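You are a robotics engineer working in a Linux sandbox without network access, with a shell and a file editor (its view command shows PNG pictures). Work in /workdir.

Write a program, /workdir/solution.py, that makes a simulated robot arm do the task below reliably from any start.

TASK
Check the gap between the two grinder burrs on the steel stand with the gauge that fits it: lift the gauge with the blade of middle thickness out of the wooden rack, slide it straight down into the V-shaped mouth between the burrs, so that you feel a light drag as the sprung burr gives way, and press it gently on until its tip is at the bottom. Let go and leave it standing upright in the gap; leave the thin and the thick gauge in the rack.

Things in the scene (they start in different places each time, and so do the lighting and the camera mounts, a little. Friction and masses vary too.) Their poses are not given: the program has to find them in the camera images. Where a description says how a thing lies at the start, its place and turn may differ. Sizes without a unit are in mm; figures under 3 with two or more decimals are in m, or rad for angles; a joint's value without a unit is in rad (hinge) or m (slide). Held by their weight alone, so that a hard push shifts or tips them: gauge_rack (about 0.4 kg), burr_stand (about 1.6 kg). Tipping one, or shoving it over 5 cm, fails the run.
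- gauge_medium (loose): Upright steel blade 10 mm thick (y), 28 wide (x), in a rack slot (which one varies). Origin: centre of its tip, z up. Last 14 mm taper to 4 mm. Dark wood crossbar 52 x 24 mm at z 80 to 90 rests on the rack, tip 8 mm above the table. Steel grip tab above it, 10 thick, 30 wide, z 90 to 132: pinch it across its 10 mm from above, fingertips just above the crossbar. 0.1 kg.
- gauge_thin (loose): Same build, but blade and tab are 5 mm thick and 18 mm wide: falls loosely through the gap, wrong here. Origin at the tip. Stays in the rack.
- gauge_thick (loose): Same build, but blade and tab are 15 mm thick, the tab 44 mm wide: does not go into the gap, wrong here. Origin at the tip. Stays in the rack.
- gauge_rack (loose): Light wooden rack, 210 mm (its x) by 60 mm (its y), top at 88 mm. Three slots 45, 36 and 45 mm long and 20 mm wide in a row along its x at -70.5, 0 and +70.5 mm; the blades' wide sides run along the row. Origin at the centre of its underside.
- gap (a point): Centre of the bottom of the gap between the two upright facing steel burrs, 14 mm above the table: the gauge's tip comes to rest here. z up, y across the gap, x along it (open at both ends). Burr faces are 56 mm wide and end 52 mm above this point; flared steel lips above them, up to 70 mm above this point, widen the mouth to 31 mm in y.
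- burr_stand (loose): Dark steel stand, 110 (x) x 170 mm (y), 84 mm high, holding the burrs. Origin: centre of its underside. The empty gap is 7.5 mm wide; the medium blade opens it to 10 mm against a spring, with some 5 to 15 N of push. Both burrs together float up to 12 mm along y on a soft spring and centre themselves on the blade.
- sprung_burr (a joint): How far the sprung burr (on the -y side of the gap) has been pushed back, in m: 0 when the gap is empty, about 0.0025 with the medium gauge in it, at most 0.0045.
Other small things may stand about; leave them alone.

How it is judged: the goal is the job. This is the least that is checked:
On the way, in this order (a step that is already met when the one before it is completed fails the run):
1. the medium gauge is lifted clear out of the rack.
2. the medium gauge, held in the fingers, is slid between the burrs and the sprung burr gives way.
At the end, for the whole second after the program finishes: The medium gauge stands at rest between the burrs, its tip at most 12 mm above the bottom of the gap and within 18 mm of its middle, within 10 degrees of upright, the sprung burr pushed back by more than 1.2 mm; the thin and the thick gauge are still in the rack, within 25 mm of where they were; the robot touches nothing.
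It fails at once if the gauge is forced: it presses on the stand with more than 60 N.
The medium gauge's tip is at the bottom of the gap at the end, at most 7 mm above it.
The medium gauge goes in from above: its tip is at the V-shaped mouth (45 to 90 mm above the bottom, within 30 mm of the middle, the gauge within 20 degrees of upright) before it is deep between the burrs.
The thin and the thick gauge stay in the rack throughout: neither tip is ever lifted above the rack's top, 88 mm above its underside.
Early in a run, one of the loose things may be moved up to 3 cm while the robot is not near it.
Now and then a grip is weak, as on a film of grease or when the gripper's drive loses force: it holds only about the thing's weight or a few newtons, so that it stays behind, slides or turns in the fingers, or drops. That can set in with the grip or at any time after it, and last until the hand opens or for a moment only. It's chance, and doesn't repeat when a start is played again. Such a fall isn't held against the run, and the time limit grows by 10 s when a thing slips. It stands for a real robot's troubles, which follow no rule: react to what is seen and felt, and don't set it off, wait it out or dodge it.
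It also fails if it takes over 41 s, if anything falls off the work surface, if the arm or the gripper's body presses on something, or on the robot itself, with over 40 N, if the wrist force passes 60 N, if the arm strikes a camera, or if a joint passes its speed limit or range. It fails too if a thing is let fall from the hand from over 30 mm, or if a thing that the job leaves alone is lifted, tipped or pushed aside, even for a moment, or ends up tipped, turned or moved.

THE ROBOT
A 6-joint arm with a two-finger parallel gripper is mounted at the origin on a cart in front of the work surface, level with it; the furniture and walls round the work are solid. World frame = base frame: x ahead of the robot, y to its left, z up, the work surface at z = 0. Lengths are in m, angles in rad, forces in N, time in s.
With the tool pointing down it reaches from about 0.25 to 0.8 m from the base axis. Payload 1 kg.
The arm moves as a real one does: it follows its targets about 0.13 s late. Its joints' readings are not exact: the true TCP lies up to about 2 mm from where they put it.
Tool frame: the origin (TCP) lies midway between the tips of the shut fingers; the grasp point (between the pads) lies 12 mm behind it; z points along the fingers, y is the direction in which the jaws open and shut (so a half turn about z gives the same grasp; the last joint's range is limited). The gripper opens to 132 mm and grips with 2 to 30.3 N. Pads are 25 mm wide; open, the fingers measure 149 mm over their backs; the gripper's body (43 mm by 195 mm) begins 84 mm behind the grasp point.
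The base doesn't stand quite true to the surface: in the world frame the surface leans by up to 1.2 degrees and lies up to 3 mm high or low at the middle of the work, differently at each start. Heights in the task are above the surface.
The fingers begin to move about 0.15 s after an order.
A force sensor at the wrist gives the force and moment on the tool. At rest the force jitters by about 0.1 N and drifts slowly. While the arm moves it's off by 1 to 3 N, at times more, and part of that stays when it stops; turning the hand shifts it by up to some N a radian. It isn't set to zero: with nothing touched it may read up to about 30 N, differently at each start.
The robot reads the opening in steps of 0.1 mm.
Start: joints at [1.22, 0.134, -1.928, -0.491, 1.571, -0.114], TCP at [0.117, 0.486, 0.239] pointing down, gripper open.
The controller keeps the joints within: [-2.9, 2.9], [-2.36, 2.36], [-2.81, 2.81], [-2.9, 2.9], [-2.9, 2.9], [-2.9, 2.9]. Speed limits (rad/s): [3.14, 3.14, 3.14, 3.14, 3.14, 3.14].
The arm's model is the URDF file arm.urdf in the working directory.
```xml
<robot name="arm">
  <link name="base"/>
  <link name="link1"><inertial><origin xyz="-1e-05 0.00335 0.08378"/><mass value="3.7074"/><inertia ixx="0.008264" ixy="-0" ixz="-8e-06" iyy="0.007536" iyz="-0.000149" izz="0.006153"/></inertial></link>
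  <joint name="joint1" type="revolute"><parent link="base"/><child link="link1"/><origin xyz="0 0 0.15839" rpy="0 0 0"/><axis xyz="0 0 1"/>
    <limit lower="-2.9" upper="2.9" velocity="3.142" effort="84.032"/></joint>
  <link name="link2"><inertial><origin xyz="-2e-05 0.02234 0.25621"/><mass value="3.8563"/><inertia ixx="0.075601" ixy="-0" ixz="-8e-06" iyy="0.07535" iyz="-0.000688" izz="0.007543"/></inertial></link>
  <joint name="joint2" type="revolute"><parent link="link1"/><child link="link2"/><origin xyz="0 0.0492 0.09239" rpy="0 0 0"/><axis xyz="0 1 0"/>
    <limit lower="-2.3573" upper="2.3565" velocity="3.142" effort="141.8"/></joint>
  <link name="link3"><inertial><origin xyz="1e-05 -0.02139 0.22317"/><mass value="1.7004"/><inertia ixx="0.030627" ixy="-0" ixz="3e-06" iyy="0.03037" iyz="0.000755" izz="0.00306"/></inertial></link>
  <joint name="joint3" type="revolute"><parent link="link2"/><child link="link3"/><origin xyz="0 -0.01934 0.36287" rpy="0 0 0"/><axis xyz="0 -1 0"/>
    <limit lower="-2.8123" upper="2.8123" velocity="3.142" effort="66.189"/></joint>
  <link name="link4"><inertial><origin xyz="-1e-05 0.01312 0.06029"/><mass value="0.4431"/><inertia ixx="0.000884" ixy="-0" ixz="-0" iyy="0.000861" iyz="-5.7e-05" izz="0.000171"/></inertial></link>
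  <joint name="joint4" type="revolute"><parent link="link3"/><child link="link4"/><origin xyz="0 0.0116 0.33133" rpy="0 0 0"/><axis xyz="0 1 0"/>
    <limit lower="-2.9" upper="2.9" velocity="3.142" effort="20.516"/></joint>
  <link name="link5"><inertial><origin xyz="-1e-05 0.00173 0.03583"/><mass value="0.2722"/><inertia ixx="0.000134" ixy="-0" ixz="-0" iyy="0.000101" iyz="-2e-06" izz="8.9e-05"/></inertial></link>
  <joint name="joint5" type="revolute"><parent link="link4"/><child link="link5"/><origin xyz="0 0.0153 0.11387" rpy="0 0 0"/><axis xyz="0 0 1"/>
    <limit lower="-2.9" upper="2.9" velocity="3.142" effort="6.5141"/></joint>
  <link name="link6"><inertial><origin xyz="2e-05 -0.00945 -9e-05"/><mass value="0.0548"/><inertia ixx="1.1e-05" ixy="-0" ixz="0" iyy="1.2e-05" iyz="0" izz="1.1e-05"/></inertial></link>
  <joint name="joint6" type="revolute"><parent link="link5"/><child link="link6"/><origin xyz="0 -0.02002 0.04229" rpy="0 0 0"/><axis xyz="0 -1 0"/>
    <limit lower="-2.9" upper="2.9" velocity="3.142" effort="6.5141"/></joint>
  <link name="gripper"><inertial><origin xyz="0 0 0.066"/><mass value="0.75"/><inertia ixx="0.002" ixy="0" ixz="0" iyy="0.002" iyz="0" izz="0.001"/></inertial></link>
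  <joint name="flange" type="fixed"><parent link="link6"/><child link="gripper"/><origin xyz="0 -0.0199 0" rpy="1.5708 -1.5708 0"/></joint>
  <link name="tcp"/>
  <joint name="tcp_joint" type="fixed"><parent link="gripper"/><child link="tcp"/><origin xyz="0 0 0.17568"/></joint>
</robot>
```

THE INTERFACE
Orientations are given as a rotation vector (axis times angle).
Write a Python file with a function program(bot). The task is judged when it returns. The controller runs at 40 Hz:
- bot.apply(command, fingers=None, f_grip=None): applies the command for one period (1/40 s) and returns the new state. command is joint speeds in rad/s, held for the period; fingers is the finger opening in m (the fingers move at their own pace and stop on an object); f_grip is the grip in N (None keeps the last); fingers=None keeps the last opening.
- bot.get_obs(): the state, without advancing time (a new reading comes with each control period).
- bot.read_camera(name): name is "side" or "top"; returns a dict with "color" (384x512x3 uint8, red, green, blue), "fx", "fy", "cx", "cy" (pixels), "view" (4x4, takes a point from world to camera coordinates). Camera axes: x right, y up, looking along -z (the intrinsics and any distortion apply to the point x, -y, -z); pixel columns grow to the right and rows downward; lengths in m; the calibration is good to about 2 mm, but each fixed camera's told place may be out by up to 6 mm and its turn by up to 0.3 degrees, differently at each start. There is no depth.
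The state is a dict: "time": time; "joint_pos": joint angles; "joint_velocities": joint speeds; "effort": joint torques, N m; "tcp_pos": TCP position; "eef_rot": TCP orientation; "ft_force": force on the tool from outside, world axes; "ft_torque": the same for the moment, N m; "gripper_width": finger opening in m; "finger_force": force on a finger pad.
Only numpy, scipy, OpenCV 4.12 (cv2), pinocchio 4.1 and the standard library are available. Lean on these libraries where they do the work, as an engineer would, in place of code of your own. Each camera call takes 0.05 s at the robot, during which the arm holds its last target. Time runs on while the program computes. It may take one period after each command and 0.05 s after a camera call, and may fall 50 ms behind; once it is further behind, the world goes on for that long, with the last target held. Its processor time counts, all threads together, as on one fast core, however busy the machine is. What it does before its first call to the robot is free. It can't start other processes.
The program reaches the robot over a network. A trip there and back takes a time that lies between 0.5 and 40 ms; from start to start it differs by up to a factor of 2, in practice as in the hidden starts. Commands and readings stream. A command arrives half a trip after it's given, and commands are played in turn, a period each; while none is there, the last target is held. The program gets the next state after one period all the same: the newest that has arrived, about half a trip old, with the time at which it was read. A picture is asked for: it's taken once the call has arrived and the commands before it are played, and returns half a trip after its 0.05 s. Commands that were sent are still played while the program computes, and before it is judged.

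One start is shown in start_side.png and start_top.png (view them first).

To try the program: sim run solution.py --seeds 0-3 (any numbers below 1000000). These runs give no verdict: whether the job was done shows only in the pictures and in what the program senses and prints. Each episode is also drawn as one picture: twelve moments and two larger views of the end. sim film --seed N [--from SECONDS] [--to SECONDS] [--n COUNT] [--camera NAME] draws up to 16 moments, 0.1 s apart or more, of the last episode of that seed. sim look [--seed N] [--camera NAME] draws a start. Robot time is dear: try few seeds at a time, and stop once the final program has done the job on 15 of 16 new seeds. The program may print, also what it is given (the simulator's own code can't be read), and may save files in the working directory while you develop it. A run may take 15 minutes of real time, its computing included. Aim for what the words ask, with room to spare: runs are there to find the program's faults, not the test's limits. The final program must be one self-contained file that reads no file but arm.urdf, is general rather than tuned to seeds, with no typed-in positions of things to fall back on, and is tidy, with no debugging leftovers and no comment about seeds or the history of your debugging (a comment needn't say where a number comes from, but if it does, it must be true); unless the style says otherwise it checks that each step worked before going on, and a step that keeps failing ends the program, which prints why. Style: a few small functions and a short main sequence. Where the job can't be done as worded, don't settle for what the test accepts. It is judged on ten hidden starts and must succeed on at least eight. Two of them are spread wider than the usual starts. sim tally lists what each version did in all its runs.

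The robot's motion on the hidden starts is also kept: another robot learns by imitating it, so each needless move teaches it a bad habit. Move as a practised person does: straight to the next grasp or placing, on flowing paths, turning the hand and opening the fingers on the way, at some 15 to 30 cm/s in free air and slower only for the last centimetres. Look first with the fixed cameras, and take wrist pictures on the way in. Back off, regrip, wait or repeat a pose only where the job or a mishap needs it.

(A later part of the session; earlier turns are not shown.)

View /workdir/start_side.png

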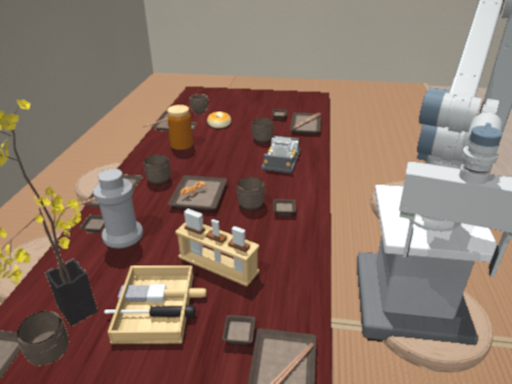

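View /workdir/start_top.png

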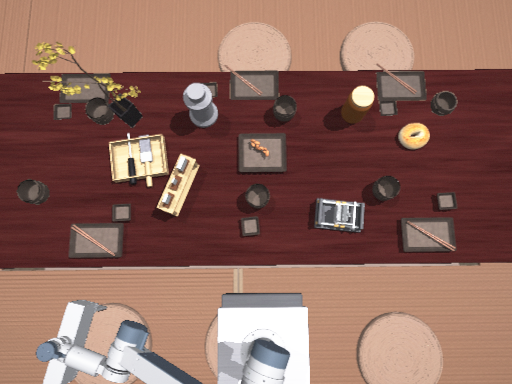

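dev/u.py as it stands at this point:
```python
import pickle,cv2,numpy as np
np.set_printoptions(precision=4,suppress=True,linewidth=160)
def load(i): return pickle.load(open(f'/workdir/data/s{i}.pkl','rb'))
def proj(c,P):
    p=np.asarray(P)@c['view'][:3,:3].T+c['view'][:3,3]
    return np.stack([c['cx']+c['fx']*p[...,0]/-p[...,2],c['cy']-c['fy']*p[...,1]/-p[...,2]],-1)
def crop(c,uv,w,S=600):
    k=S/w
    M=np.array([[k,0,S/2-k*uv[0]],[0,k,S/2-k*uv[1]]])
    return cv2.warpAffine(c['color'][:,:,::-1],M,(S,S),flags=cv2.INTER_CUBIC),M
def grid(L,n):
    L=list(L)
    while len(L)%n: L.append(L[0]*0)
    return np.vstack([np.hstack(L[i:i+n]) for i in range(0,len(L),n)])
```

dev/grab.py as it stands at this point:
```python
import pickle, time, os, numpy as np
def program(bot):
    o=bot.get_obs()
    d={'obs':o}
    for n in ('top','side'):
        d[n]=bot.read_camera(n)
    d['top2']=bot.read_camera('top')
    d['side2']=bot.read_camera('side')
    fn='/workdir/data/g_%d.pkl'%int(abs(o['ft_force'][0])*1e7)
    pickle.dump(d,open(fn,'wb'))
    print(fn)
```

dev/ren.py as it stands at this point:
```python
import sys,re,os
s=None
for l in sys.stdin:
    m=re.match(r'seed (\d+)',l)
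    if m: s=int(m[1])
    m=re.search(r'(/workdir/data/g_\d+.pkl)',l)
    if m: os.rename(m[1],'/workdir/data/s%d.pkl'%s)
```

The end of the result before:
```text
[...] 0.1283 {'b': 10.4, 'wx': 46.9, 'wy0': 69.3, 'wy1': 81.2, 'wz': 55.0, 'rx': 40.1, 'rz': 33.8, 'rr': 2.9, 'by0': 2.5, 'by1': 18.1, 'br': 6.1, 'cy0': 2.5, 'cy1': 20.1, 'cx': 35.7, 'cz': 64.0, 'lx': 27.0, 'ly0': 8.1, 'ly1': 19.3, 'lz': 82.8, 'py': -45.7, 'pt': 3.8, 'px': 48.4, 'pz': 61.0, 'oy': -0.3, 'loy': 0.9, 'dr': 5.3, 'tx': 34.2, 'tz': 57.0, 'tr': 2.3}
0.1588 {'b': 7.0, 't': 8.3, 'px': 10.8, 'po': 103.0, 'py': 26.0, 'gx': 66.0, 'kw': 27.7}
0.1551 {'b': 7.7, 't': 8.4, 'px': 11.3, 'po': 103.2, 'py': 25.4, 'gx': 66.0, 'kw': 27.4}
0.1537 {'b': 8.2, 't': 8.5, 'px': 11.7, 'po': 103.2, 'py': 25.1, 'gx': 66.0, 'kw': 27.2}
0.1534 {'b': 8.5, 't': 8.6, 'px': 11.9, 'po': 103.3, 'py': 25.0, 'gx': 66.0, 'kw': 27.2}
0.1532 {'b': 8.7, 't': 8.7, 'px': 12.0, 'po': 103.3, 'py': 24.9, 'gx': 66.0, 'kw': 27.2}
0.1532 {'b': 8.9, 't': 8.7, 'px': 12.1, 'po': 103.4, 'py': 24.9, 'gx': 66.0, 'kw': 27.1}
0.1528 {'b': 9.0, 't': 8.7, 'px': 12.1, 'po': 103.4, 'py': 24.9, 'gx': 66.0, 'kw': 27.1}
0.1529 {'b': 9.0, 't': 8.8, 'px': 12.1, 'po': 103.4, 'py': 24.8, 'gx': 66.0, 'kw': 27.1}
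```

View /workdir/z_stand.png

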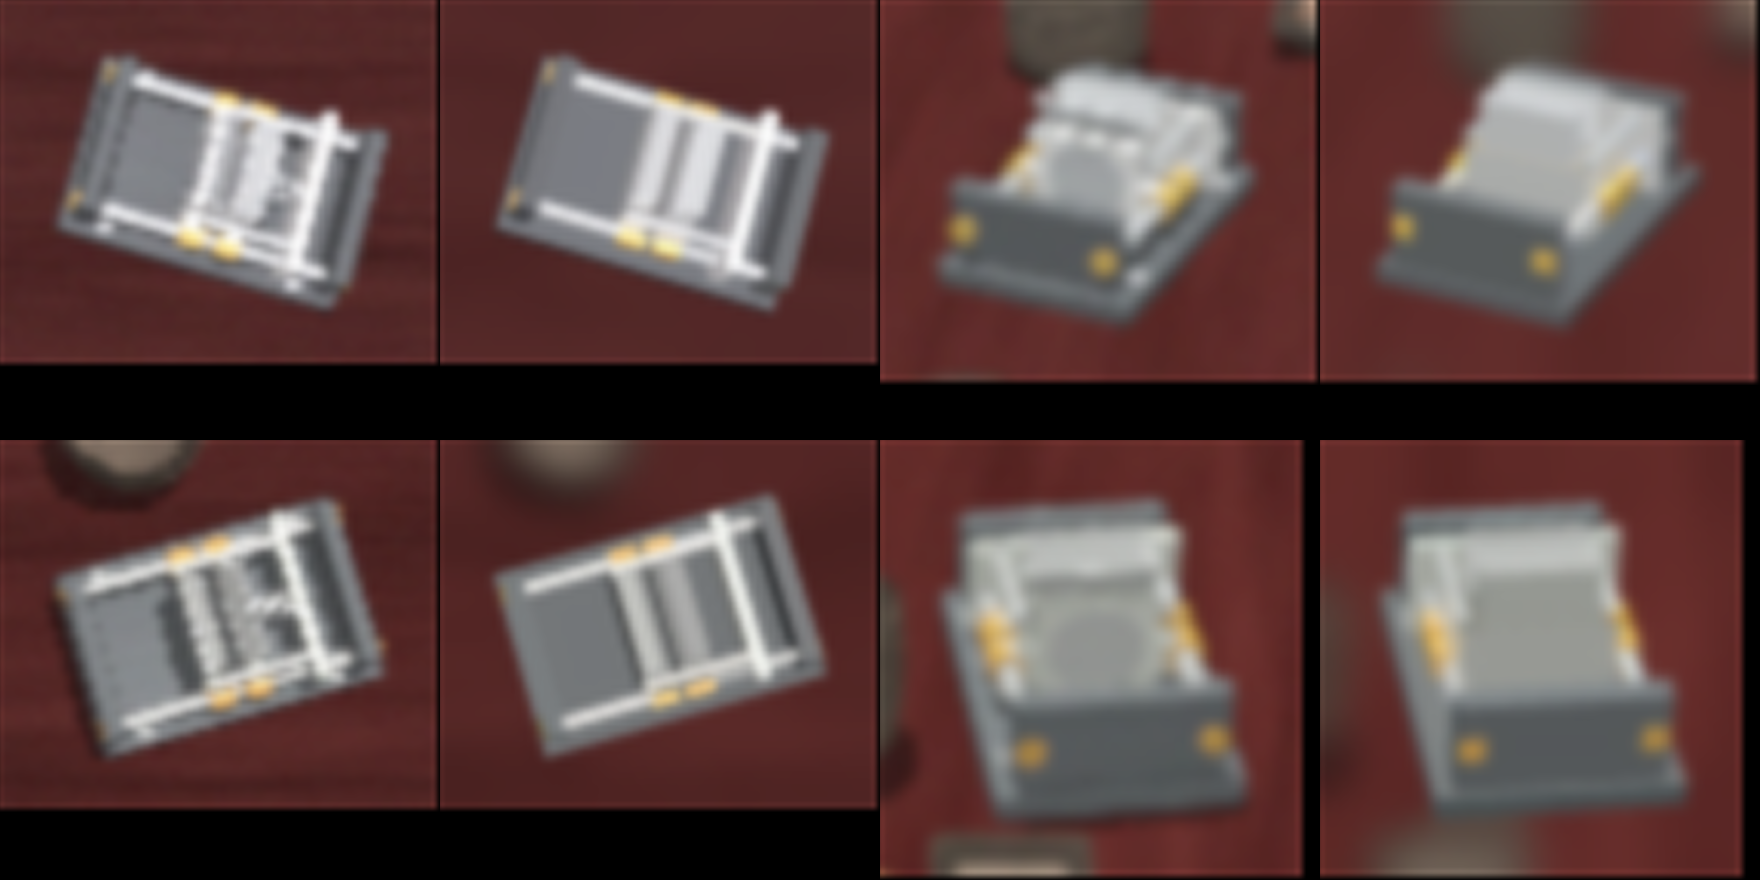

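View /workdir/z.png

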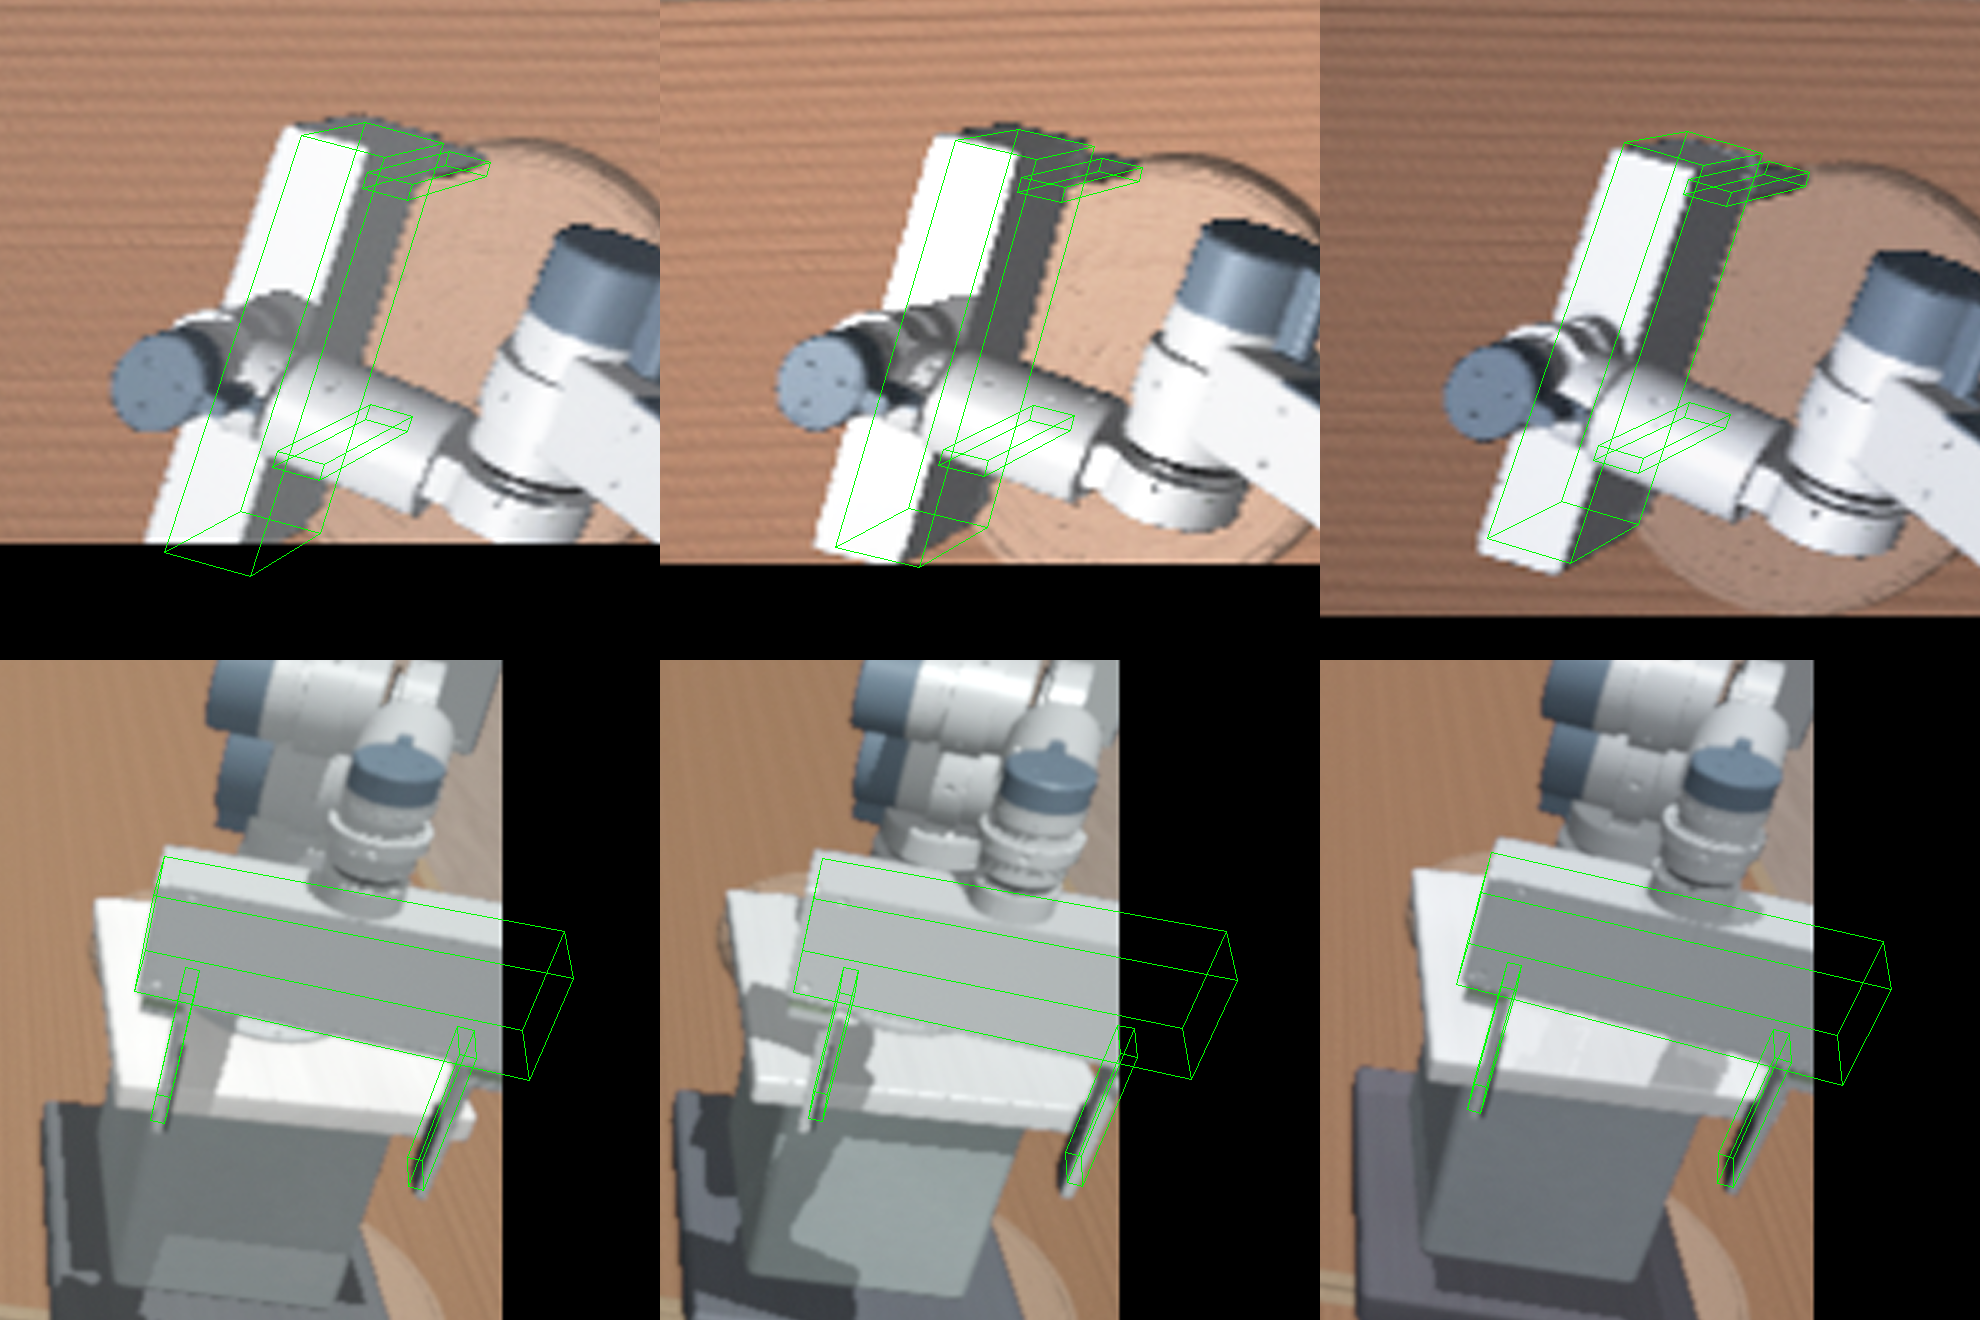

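```bash
cd /workdir/dev; cat > hover.py <<'E'
import pickle, numpy as np, pinocchio as pin
from collections import deque
DT=.025
M=pin.buildModelFromUrdf('arm.urdf'); D=M.createData(); TCP=M.getFrameId('tcp')
def fk(q):
    pin.framesForwardKinematics(M,D,q); return D.oMf[TCP].copy()
def ik(T,q):
    for _ in range(3):
        e=pin.log6(fk(q).actInv(T)).vector
        J=pin.computeFrameJacobian(M,D,q,TCP)
        q=q+np.linalg.solve(J.T@J+1e-5*np.eye(6),J.T@e)
    return q
def down(p,yaw): return pin.SE3(pin.exp3(np.array([0,0,yaw]))@np.diag([1.,-1,-1]),np.array(p,float))
def program(bot):
    o=bot.get_obs(); q=o['joint_pos'].copy(); lead=q.copy(); fir=deque([q]*12,12); log=[];pics=[]
    st=dict(q=q,lead=lead,o=o,f=.132)
    def step(T=None):
        if T is not None: st['lead']=ik(T,st['lead'])
        fir.append(st['lead']); qn=np.mean(fir,0)
        st['o']=bot.apply((qn-st['q'])/DT,fingers=st['f']); st['q']=qn; log.append((qn,st['o']))
    def snap(tag,names=('top','side')):
        for n in names:
            a=bot.get_obs(); c=bot.read_camera(n); pics.append((tag,n,c,a,bot.get_obs(),len(log)))
    def go(T,v=.28,snaps={}):
        A=fk(st['lead']); n=int(np.linalg.norm(T.translation-A.translation)/v/DT)+1
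        w=pin.log3(A.rotation.T@T.rotation)
        for i in range(1,n+1):
            step(pin.SE3(A.rotation@pin.exp3(w*i/n),A.translation+(T.translation-A.translation)*i/n))
            for s,nm in snaps.items():
                if i==int(s*n): snap('move',nm)
    def rest(tag):
        for _ in range(30): step()
        snap(tag)
    snap('rest'); st['f']=.04
    go(down([.5,.22,.19],0.2),snaps={.8:('top',)}); rest('rest'); st['f']=.01
    go(down([.42,0,.2],-.3),snaps={.7:('top',)}); rest('rest')
    go(down([.5,-.25,.2],0),snaps={.6:('top',)}); rest('rest')
    go(down([.62,-.1,.2],.3)); rest('rest')
    fn='/workdir/data/g_%d.pkl'%int(abs(o['ft_force'][0])*1e7)
    pickle.dump((log,pics),open(fn,'wb')); print(fn)
E
cd ..; sed -i "s#data/s%d.pkl'%s#data/%s%d.pkl'%(sys.argv[1],s)#; s/^    m=re.match(r'seed/    print(l,end='')\n&/" dev/ren.py; sim run dev/hover.py --seeds 0-3 | python dev/ren.py h; cd dev; cat > h1.py <<'E'
from u import *
from hover import fk
import pinocchio as pin
for s in range(4):
    log,pics=pickle.load(open(f'../data/h{s}.pkl','rb'))
    print('seed',s)
    for tag,n,c,a,b,k in pics:
        T=fk(log[max(k-1,0)][0])
        print(tag,n,a['time'],b['time'],log[min(k,len(log)-1)][1]['time'],(a['tcp_pos']-T.translation)*1e3,(a['tcp_pos']-fk(a['joint_pos']).translation)*1e3,a['ft_force'],a['gripper_width'],a['joint_pos'] if s==0 else '')
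log,pics=pickle.load(open(f'../data/h0.pkl','rb'))
for q,o in log[:100:2]: print(o['time'],fk(q).translation,o['tcp_pos'],o['ft_force'],o['gripper_width'])
cv2.imwrite('../z.png',grid([p[2]['color'][...,::-1] for p in pics if p[0]=='rest'][2:],4))
E
cp ../arm.urdf .; python h1.py
```

View /workdir/z.png

```text
seed 0: ran (9.14 s)
  peaks (forces smoothed over 0.04 s; joint_speed as a share of its limit): {'wrist_N': 0.88, 'joint_speed': 0.26}
  printed:
    /workdir/data/g_41363412.pkl
seed 1: ran (9.14 s)
  peaks (forces smoothed over 0.04 s; joint_speed as a share of its limit): {'wrist_N': 0.9, 'joint_speed': 0.26}
  printed:
    /workdir/data/g_11333934.pkl
seed 2: ran (9.14 s)
  peaks (forces smoothed over 0.04 s; joint_speed as a share of its limit): {'wrist_N': 0.88, 'joint_speed': 0.26}
  printed:
    /workdir/data/g_3103253.pkl
seed 3: ran (9.14 s)
  peaks (forces smoothed over 0.04 s; joint_speed as a share of its limit): {'wrist_N': 0.9, 'joint_speed': 0.26}
  printed:
    /workdir/data/g_37221520.pkl
seed 0 drawn, picture: /workdir/pics/film_22_0.png
seed 1 drawn, picture: /workdir/pics/film_22_1.png
seed 2 drawn, picture: /workdir/pics/film_22_2.png
seed 3 drawn, picture: /workdir/pics/film_22_3.png
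4 run
seed 0
rest top 0.0 0.05 0.125 [-0.4788  0.3278  0.0594] [ 0.0006 -0.0002 -0.    ] [  4.1363   7.8313 -13.1098] 0.13176 [ 1.2202  0.1345 -1.9283 -0.4906  1.5708 -0.1138]
rest side 0.05 0.1 0.125 [-0.4654  0.3689  0.1128] [ 0.0006 -0.0002 -0.    ] [  4.2519   7.7836 -13.1071] 0.13176 [ 1.2202  0.1345 -1.9282 -0.4906  1.5708 -0.1138]
move top 1.425 1.475 1.5 [-29.8327  19.8049   4.9447] [ 0.0004 -0.0005  0.    ] [  6.5335   6.1868 -14.3552] 0.03996 [ 0.6059  0.1261 -2.0421 -0.599   1.5708 -0.01  ]
rest top 2.575 2.6333 2.7083 [-0.1611  0.6816  0.8366] [ 0.0001 -0.0006 -0.    ] [  7.0172   4.9952 -13.2858] 0.03996 [ 0.3117  0.3214 -1.8562 -0.609   1.5708  0.1104]
rest side 2.6333 2.6833 2.7083 [-0.1207  0.6749  0.7405] [ 0.0001 -0.0006 -0.    ] [  6.9611   5.2005 -13.287 ] 0.03996 [ 0.3117  0.3217 -1.8561 -0.609   1.5708  0.1104]
move top 3.2583 3.3083 3.3333 [12.6569 32.0282 -1.9095] [ 0.     -0.0006  0.    ] [  7.9603   4.6119 -13.08  ] 0.00999 [ 0.1694  0.1864 -2.0247 -0.6381  1.5708  0.1534]
rest top 4.3333 4.3833 4.4583 [0.4851 0.2993 0.3606] [-0.0002 -0.0006 -0.    ] [  7.273    3.2875 -13.3493] 0.00999 [-0.1347 -0.0154 -2.2262 -0.6414  1.5708  0.1648]
rest side 4.3833 4.4333 4.4583 [0.4387 0.3043 0.3905] [-0.0002 -0.0006 -0.    ] [  7.213    3.2199 -13.4295] 0.00999 [-0.1347 -0.0156 -2.2263 -0.6414  1.5708  0.1647]
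move top 4.9833 5.0333 5.0583 [-11.842   33.8476   0.8887] [-0.0001 -0.0006  0.    ] [  8.1927   3.2009 -12.492 ] 0.00999 [-0.2926  0.0628 -2.1432 -0.637   1.5708 -0.0852]
rest top 6.1833 6.2417 6.3167 [-0.0158  0.3049  0.7268] [ 0.     -0.0006  0.    ] [  7.2715   4.4119 -13.2874] 0.00999 [-0.5649  0.3358 -1.7997 -0.5662  1.5708 -0.5654]
rest side 6.2417 6.2917 6.3167 [0.0721 0.2496 0.6529] [ 0.     -0.0006  0.    ] [  7.2279   4.4198 -13.4493] 0.00999 [-0.5649  0.3362 -1.7993 -0.5662  1.5708 -0.5654]
rest top 7.7417 7.7917 7.7417 [ 0.0012 -0.8923  0.8711] [ 0.0002 -0.0006  0.    ] [  7.2364   5.467  -13.3819] 0.00999 [-0.2518  0.5029 -1.5463 -0.4803  1.5708 -0.5502]
rest side 7.7917 7.8417 7.7417 [ 0.071  -0.6703  0.9134] [ 0.0002 -0.0006  0.    ] [  7.3257   5.5992 -13.4229] 0.00999 [-0.2514  0.5029 -1.5462 -0.4803  1.5708 -0.5502]
seed 1
rest top 0.0 0.05 0.125 [-0.4788  0.3278  0.0594] [ 0.0006 -0.0002 -0.    ] [ 1.1334 -7.5505 -3.3828] 0.13176 
rest side 0.05 0.1 0.125 [-0.4634  0.3661  0.11  ] [ 0.0006 -0.0002 -0.    ] [ 1.1498 -7.5614 -3.3804] 0.13176 
move top 1.425 1.475 1.5 [-29.784   19.8296   5.7428] [ 0.0004 -0.0005  0.    ] [ 0.9568 -7.1474 -4.0023] 0.03996 
rest top 2.575 2.6333 2.7083 [-0.1578  0.6713  0.8737] [ 0.0001 -0.0006 -0.    ] [-1.8117 -7.2454 -3.509 ] 0.03996 
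rest side 2.6333 2.6833 2.7083 [-0.1173  0.6645  0.7611] [ 0.0001 -0.0006 -0.    ] [-1.9058 -7.201  -3.4582] 0.03996 
move top 3.2583 3.3083 3.3333 [12.6579 32.0196 -1.9158] [ 0.     -0.0006  0.    ] [-1.5215 -6.7127 -3.978 ] 0.00999 
rest top 4.3333 4.3833 4.4583 [0.4791 0.2948 0.3515] [-0.0002 -0.0006 -0.    ] [-2.6932 -6.5022 -3.5874] 0.00999 
rest side 4.3833 4.4333 4.4583 [0.4369 0.2994 0.3821] [-0.0002 -0.0006 -0.    ] [-2.7237 -6.437  -3.6592] 0.00999 
move top 4.9833 5.0333 5.0583 [-11.8489  33.8384   0.8734] [-0.0001 -0.0006  0.    ] [-3.2652 -7.694  -2.3722] 0.00999 
rest top 6.1833 6.2417 6.3167 [-0.0255  0.2915  0.7182] [ 0.     -0.0006  0.    ] [-2.385  -7.1818 -3.4067] 0.00999 
rest side 6.2417 6.2917 6.3167 [0.0644 0.24   0.6439] [ 0.     -0.0006  0.    ] [-2.4522 -7.1068 -3.3574] 0.00999 
rest top 7.7417 7.7917 7.7417 [-0.0068 -0.9083  0.8583] [ 0.0002 -0.0006  0.    ] [-1.4735 -7.9711 -3.0956] 0.00999 
rest side 7.7917 7.8417 7.7417 [ 0.0642 -0.6836  0.8988] [ 0.0002 -0.0006  0.    ] [-1.5488 -7.9378 -3.1495] 0.00999 
seed 2
rest top 0.0 0.05 0.125 [-0.4789  0.3274  0.0589] [ 0.0006 -0.0002 -0.    ] [ -0.3103  -2.8076 -11.273 ] 0.13176 
rest side 0.05 0.1 0.125 [-0.4764  0.3249  0.058 ] [ 0.0006 -0.0002 -0.    ] [ -0.3245  -2.7967 -11.3149] 0.13176 
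move top 1.425 1.475 1.5 [-30.3624  19.4417   5.0018] [ 0.0004 -0.0005  0.    ] [ -0.6371  -4.2261 -12.5285] 0.03996 
rest top 2.575 2.6333 2.7083 [0.1412 0.7722 1.2157] [ 0.0001 -0.0006 -0.    ] [ -1.3114  -3.2652 -11.2665] 0.03996 
rest side 2.6333 2.6833 2.7083 [0.2003 0.7774 1.129 ] [ 0.0001 -0.0006 -0.    ] [ -1.3212  -3.3635 -11.3217] 0.03996 
move top 3.2583 3.3083 3.3333 [13.0503 32.0914 -1.5023] [ 0.     -0.0006  0.    ] [ -1.867   -3.9294 -12.0309] 0.00999 
rest top 4.3333 4.3833 4.4583 [0.8883 0.2421 0.7791] [-0.0002 -0.0006 -0.    ] [ -1.231   -3.3804 -11.0844] 0.00999 
rest side 4.3833 4.4333 4.4583 [0.839  0.2508 0.8032] [-0.0002 -0.0006 -0.    ] [ -1.2463  -3.3849 -10.9896] 0.00999 
move top 4.9833 5.0333 5.0583 [-11.4548  33.7304   1.3041] [-0.0001 -0.0006  0.    ] [ -1.7721  -3.715  -13.0401] 0.00999 
rest top 6.1833 6.2417 6.3167 [0.3063 0.0963 1.1527] [ 0.     -0.0006  0.    ] [ -1.4616  -3.102  -11.2703] 0.00999 
rest side 6.2417 6.2917 6.3167 [0.3924 0.0377 1.0806] [ 0.     -0.0006  0.    ] [ -1.3513  -3.3117 -11.2725] 0.00999 
rest top 7.7417 7.7917 7.7417 [ 0.3482 -0.9839  1.3065] [ 0.0002 -0.0006  0.    ] [ -1.2314  -3.671  -11.4852] 0.00999 
rest side 7.7917 7.8417 7.7417 [ 0.4189 -0.7612  1.3526] [ 0.0002 -0.0006  0.    ] [ -1.3386  -3.3792 -11.4677] 0.00999 
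seed 3
rest top 0.0 0.05 0.125 [-0.4788  0.3278  0.0594] [ 0.0006 -0.0002 -0.    ] [3.7222 0.0484 0.4713] 0.13176 
rest side 0.05 0.1 0.125 [-0.459   0.3721  0.1166] [ 0.0006 -0.0002 -0.    ] [ 3.679  -0.0413  0.5124] 0.13176 
move top 1.425 1.475 1.5 [-29.8275  19.8128   4.9536] [ 0.0004 -0.0005  0.    ] [ 4.5555 -0.4548  1.0258] 0.03996 
rest top 2.575 2.6333 2.7083 [-0.1577  0.689   0.8461] [ 0.0001 -0.0006 -0.    ] [ 3.6336 -0.948   0.1315] 0.03996 
rest side 2.6333 2.6833 2.7083 [-0.1215  0.6816  0.7436] [ 0.0001 -0.0006 -0.    ] [ 3.7066 -0.7427  0.0826] 0.03996 
move top 3.2583 3.3083 3.3333 [12.6604 32.0336 -1.9036] [ 0.     -0.0006  0.    ] [ 4.4962 -0.8688  0.082 ] 0.00999 
rest top 4.3333 4.3833 4.4583 [0.4888 0.303  0.3691] [-0.0002 -0.0006 -0.    ] [ 3.4243 -1.2424  0.1365] 0.00999 
rest side 4.3833 4.4333 4.4583 [0.4435 0.3107 0.3985] [-0.0002 -0.0006 -0.    ] [ 3.4767 -1.2628  0.2689] 0.00999 
move top 4.9833 5.0333 5.0583 [-11.834   33.8471   0.9035] [-0.0001 -0.0006  0.    ] [ 3.4979 -1.0034 -0.344 ] 0.00999 
rest top 6.1833 6.2333 6.3167 [-0.0091  0.3055  0.7366] [ 0.     -0.0006  0.    ] [ 3.8545 -0.7555  0.2063] 0.00999 
rest side 6.2333 6.2917 6.3167 [0.0666 0.2586 0.6709] [ 0.     -0.0006  0.    ] [ 3.5914 -0.815   0.2277] 0.00999 
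rest top 7.7417 7.7917 7.7417 [ 0.0056 -0.8884  0.8804] [ 0.0002 -0.0006  0.    ] [ 3.822  -1.1524  0.0548] 0.00999 
rest side 7.7917 7.8417 7.7417 [ 0.0763 -0.6677  0.9236] [ 0.0002 -0.0006  0.    ] [ 3.7051 -1.0217 -0.0223] 0.00999 
0.125 [0.1177 0.4855 0.238 ] [0.1173 0.4859 0.2381] [  4.2198   7.7565 -13.1155] 0.13176
0.175 [0.1201 0.4839 0.2377] [0.1173 0.4859 0.2381] [  4.2023   7.8475 -13.1386] 0.13176
0.225 [0.1245 0.481  0.2371] [0.1175 0.4858 0.2381] [  3.6094   7.9062 -13.2867] 0.13176
0.275 [0.1308 0.4768 0.2364] [0.1192 0.4854 0.2382] [  3.436    7.6771 -13.4832] 0.130005
0.325 [0.1391 0.4713 0.2354] [0.123  0.4839 0.2385] [  3.4061   8.4377 -12.4651] 0.12204
0.375 [0.1492 0.4644 0.2341] [0.1287 0.4803 0.2379] [  2.7842   9.3133 -11.865 ] 0.111375
0.425 [0.1606 0.4565 0.2327] [0.1361 0.475  0.2367] [  2.8057   8.1536 -12.3914] 0.099765
0.475 [0.172  0.4486 0.2312] [0.1452 0.4686 0.2354] [  4.608    7.8945 -13.4109] 0.08775
0.525 [0.1834 0.4406 0.2298] [0.1556 0.4615 0.2341] [  4.0792   8.1372 -14.3659] 0.075735
0.575 [0.1948 0.4327 0.2284] [0.1666 0.4539 0.2328] [  3.3536   8.8509 -14.2279] 0.06372
0.625 [0.2062 0.4248 0.2269] [0.178  0.4461 0.2315] [  3.7993   8.1262 -13.6199] 0.05157
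0.675 [0.2176 0.4169 0.2255] [0.1894 0.4383 0.2301] [  3.3871   8.1997 -12.982 ] 0.04401
0.725 [0.229  0.4089 0.224 ] [0.2009 0.4304 0.2287] [  4.0111   6.6864 -13.2632] 0.041445
0.775 [0.2405 0.401  0.2226] [0.2124 0.4224 0.2273] [  3.7521   7.8497 -12.4661] 0.0405
0.825 [0.2519 0.3931 0.2212] [0.2238 0.4145 0.2258] [  4.3159   7.1542 -12.9959] 0.04023
0.875 [0.2633 0.3852 0.2197] [0.2353 0.4066 0.2244] [  4.984    7.3543 -13.7602] 0.040095
0.925 [0.2747 0.3772 0.2183] [0.2467 0.3986 0.223 ] [  5.3037   7.1441 -14.2796] 0.03996
0.975 [0.2861 0.3693 0.2169] [0.2582 0.3907 0.222 ] [  4.3862   6.9755 -13.6988] 0.03996
1.025 [0.2975 0.3614 0.2155] [0.2696 0.3828 0.2215] [  7.053    7.9902 -13.3329] 0.03996
1.075 [0.3089 0.3535 0.214 ] [0.2812 0.3749 0.2212] [  5.4593   8.0555 -12.9096] 0.03996
1.125 [0.3203 0.3455 0.2126] [0.2927 0.3671 0.2205] [  5.8321   7.7586 -12.8547] 0.03996
1.175 [0.3317 0.3376 0.2112] [0.3039 0.3589 0.2189] [  6.1111   6.521  -12.8823] 0.03996
1.225 [0.3432 0.3297 0.2098] [0.3147 0.3505 0.2166] [  6.3315   7.031  -13.1113] 0.03996
1.275 [0.3546 0.3218 0.2083] [0.3252 0.3418 0.2139] [  5.4084   6.6822 -13.3271] 0.03996
1.325 [0.366  0.3138 0.2069] [0.3361 0.3335 0.2118] [  5.2608   6.725  -13.6149] 0.03996
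1.375 [0.3774 0.3059 0.2055] [0.3475 0.3256 0.2103] [  6.041    7.6625 -14.3018] 0.03996
1.425 [0.3888 0.298  0.2041] [0.359  0.3178 0.209 ] [  6.5335   6.1868 -14.3552] 0.03996
1.525 [0.4003 0.29   0.2026] [0.3793 0.3037 0.2066] [  6.5099   6.4617 -12.9231] 0.03996
1.575 [0.4117 0.2821 0.2012] [0.387  0.2982 0.2055] [  5.8157   6.7136 -13.2273] 0.03996
1.625 [0.4231 0.2742 0.1998] [0.3956 0.2922 0.2045] [  6.3123   7.2642 -12.4403] 0.03996
1.675 [0.4345 0.2662 0.1984] [0.4056 0.2854 0.2034] [  6.1502   5.7767 -13.1867] 0.03996
1.725 [0.446  0.2583 0.197 ] [0.4164 0.2781 0.2022] [  7.0034   6.7976 -13.5329] 0.03996
1.775 [0.4574 0.2504 0.1955] [0.4276 0.2704 0.2009] [  6.387    6.7568 -13.5931] 0.03996
1.825 [0.4688 0.2424 0.1941] [0.439  0.2626 0.1994] [  6.8677   5.9548 -13.0144] 0.03996
1.875 [0.4788 0.2354 0.1928] [0.4504 0.2547 0.198 ] [  7.3532   5.4016 -13.2265] 0.03996
1.925 [0.4868 0.2296 0.1918] [0.4616 0.2469 0.1967] [  8.2357   5.6458 -13.2875] 0.03996
1.975 [0.4929 0.2251 0.1909] [0.4719 0.2397 0.1955] [  7.4805   4.4888 -13.2085] 0.03996
2.025 [0.4972 0.222  0.1904] [0.4809 0.2334 0.1944] [  8.2623   5.1497 -13.8121] 0.03996
2.075 [0.4995 0.2203 0.1901] [0.4881 0.2283 0.1935] [  7.4826   4.676  -13.3865] 0.03996
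2.125 [0.5  0.22 0.19] [0.4936 0.2245 0.1928] [  7.1863   4.8406 -13.2368] 0.03996
2.175 [0.5  0.22 0.19] [0.4969 0.2221 0.192 ] [  7.1843   4.798  -13.3172] 0.03996
2.225 [0.5  0.22 0.19] [0.4985 0.2209 0.1915] [  6.8984   4.7695 -13.2106] 0.03996
2.275 [0.5  0.22 0.19] [0.4992 0.2205 0.1912] [  6.921    5.1316 -13.1434] 0.03996
2.325 [0.5  0.22 0.19] [0.4994 0.2205 0.1911] [  6.8784   5.1883 -13.2215] 0.03996
2.375 [0.5  0.22 0.19] [0.4995 0.2206 0.191 ] [  6.7464   5.0324 -13.3579] 0.03996
2.425 [0.5  0.22 0.19] [0.4996 0.2206 0.191 ] [  6.8031   5.1368 -13.3817] 0.03996
2.475 [0.5  0.22 0.19] [0.4997 0.2206 0.191 ] [  6.8311   5.0833 -13.4006] 0.03996
2.525 [0.5  0.22 0.19] [0.4998 0.2207 0.1909] [  6.8461   4.9756 -13.3363] 0.03996
2.575 [0.5  0.22 0.19] [0.4998 0.2207 0.1908] [  7.0172   4.9952 -13.2858] 0.03996
2.7333 [0.4994 0.2184 0.1901] [0.5001 0.2204 0.1906] [  7.0782   5.1433 -13.6114] 0.03996
```

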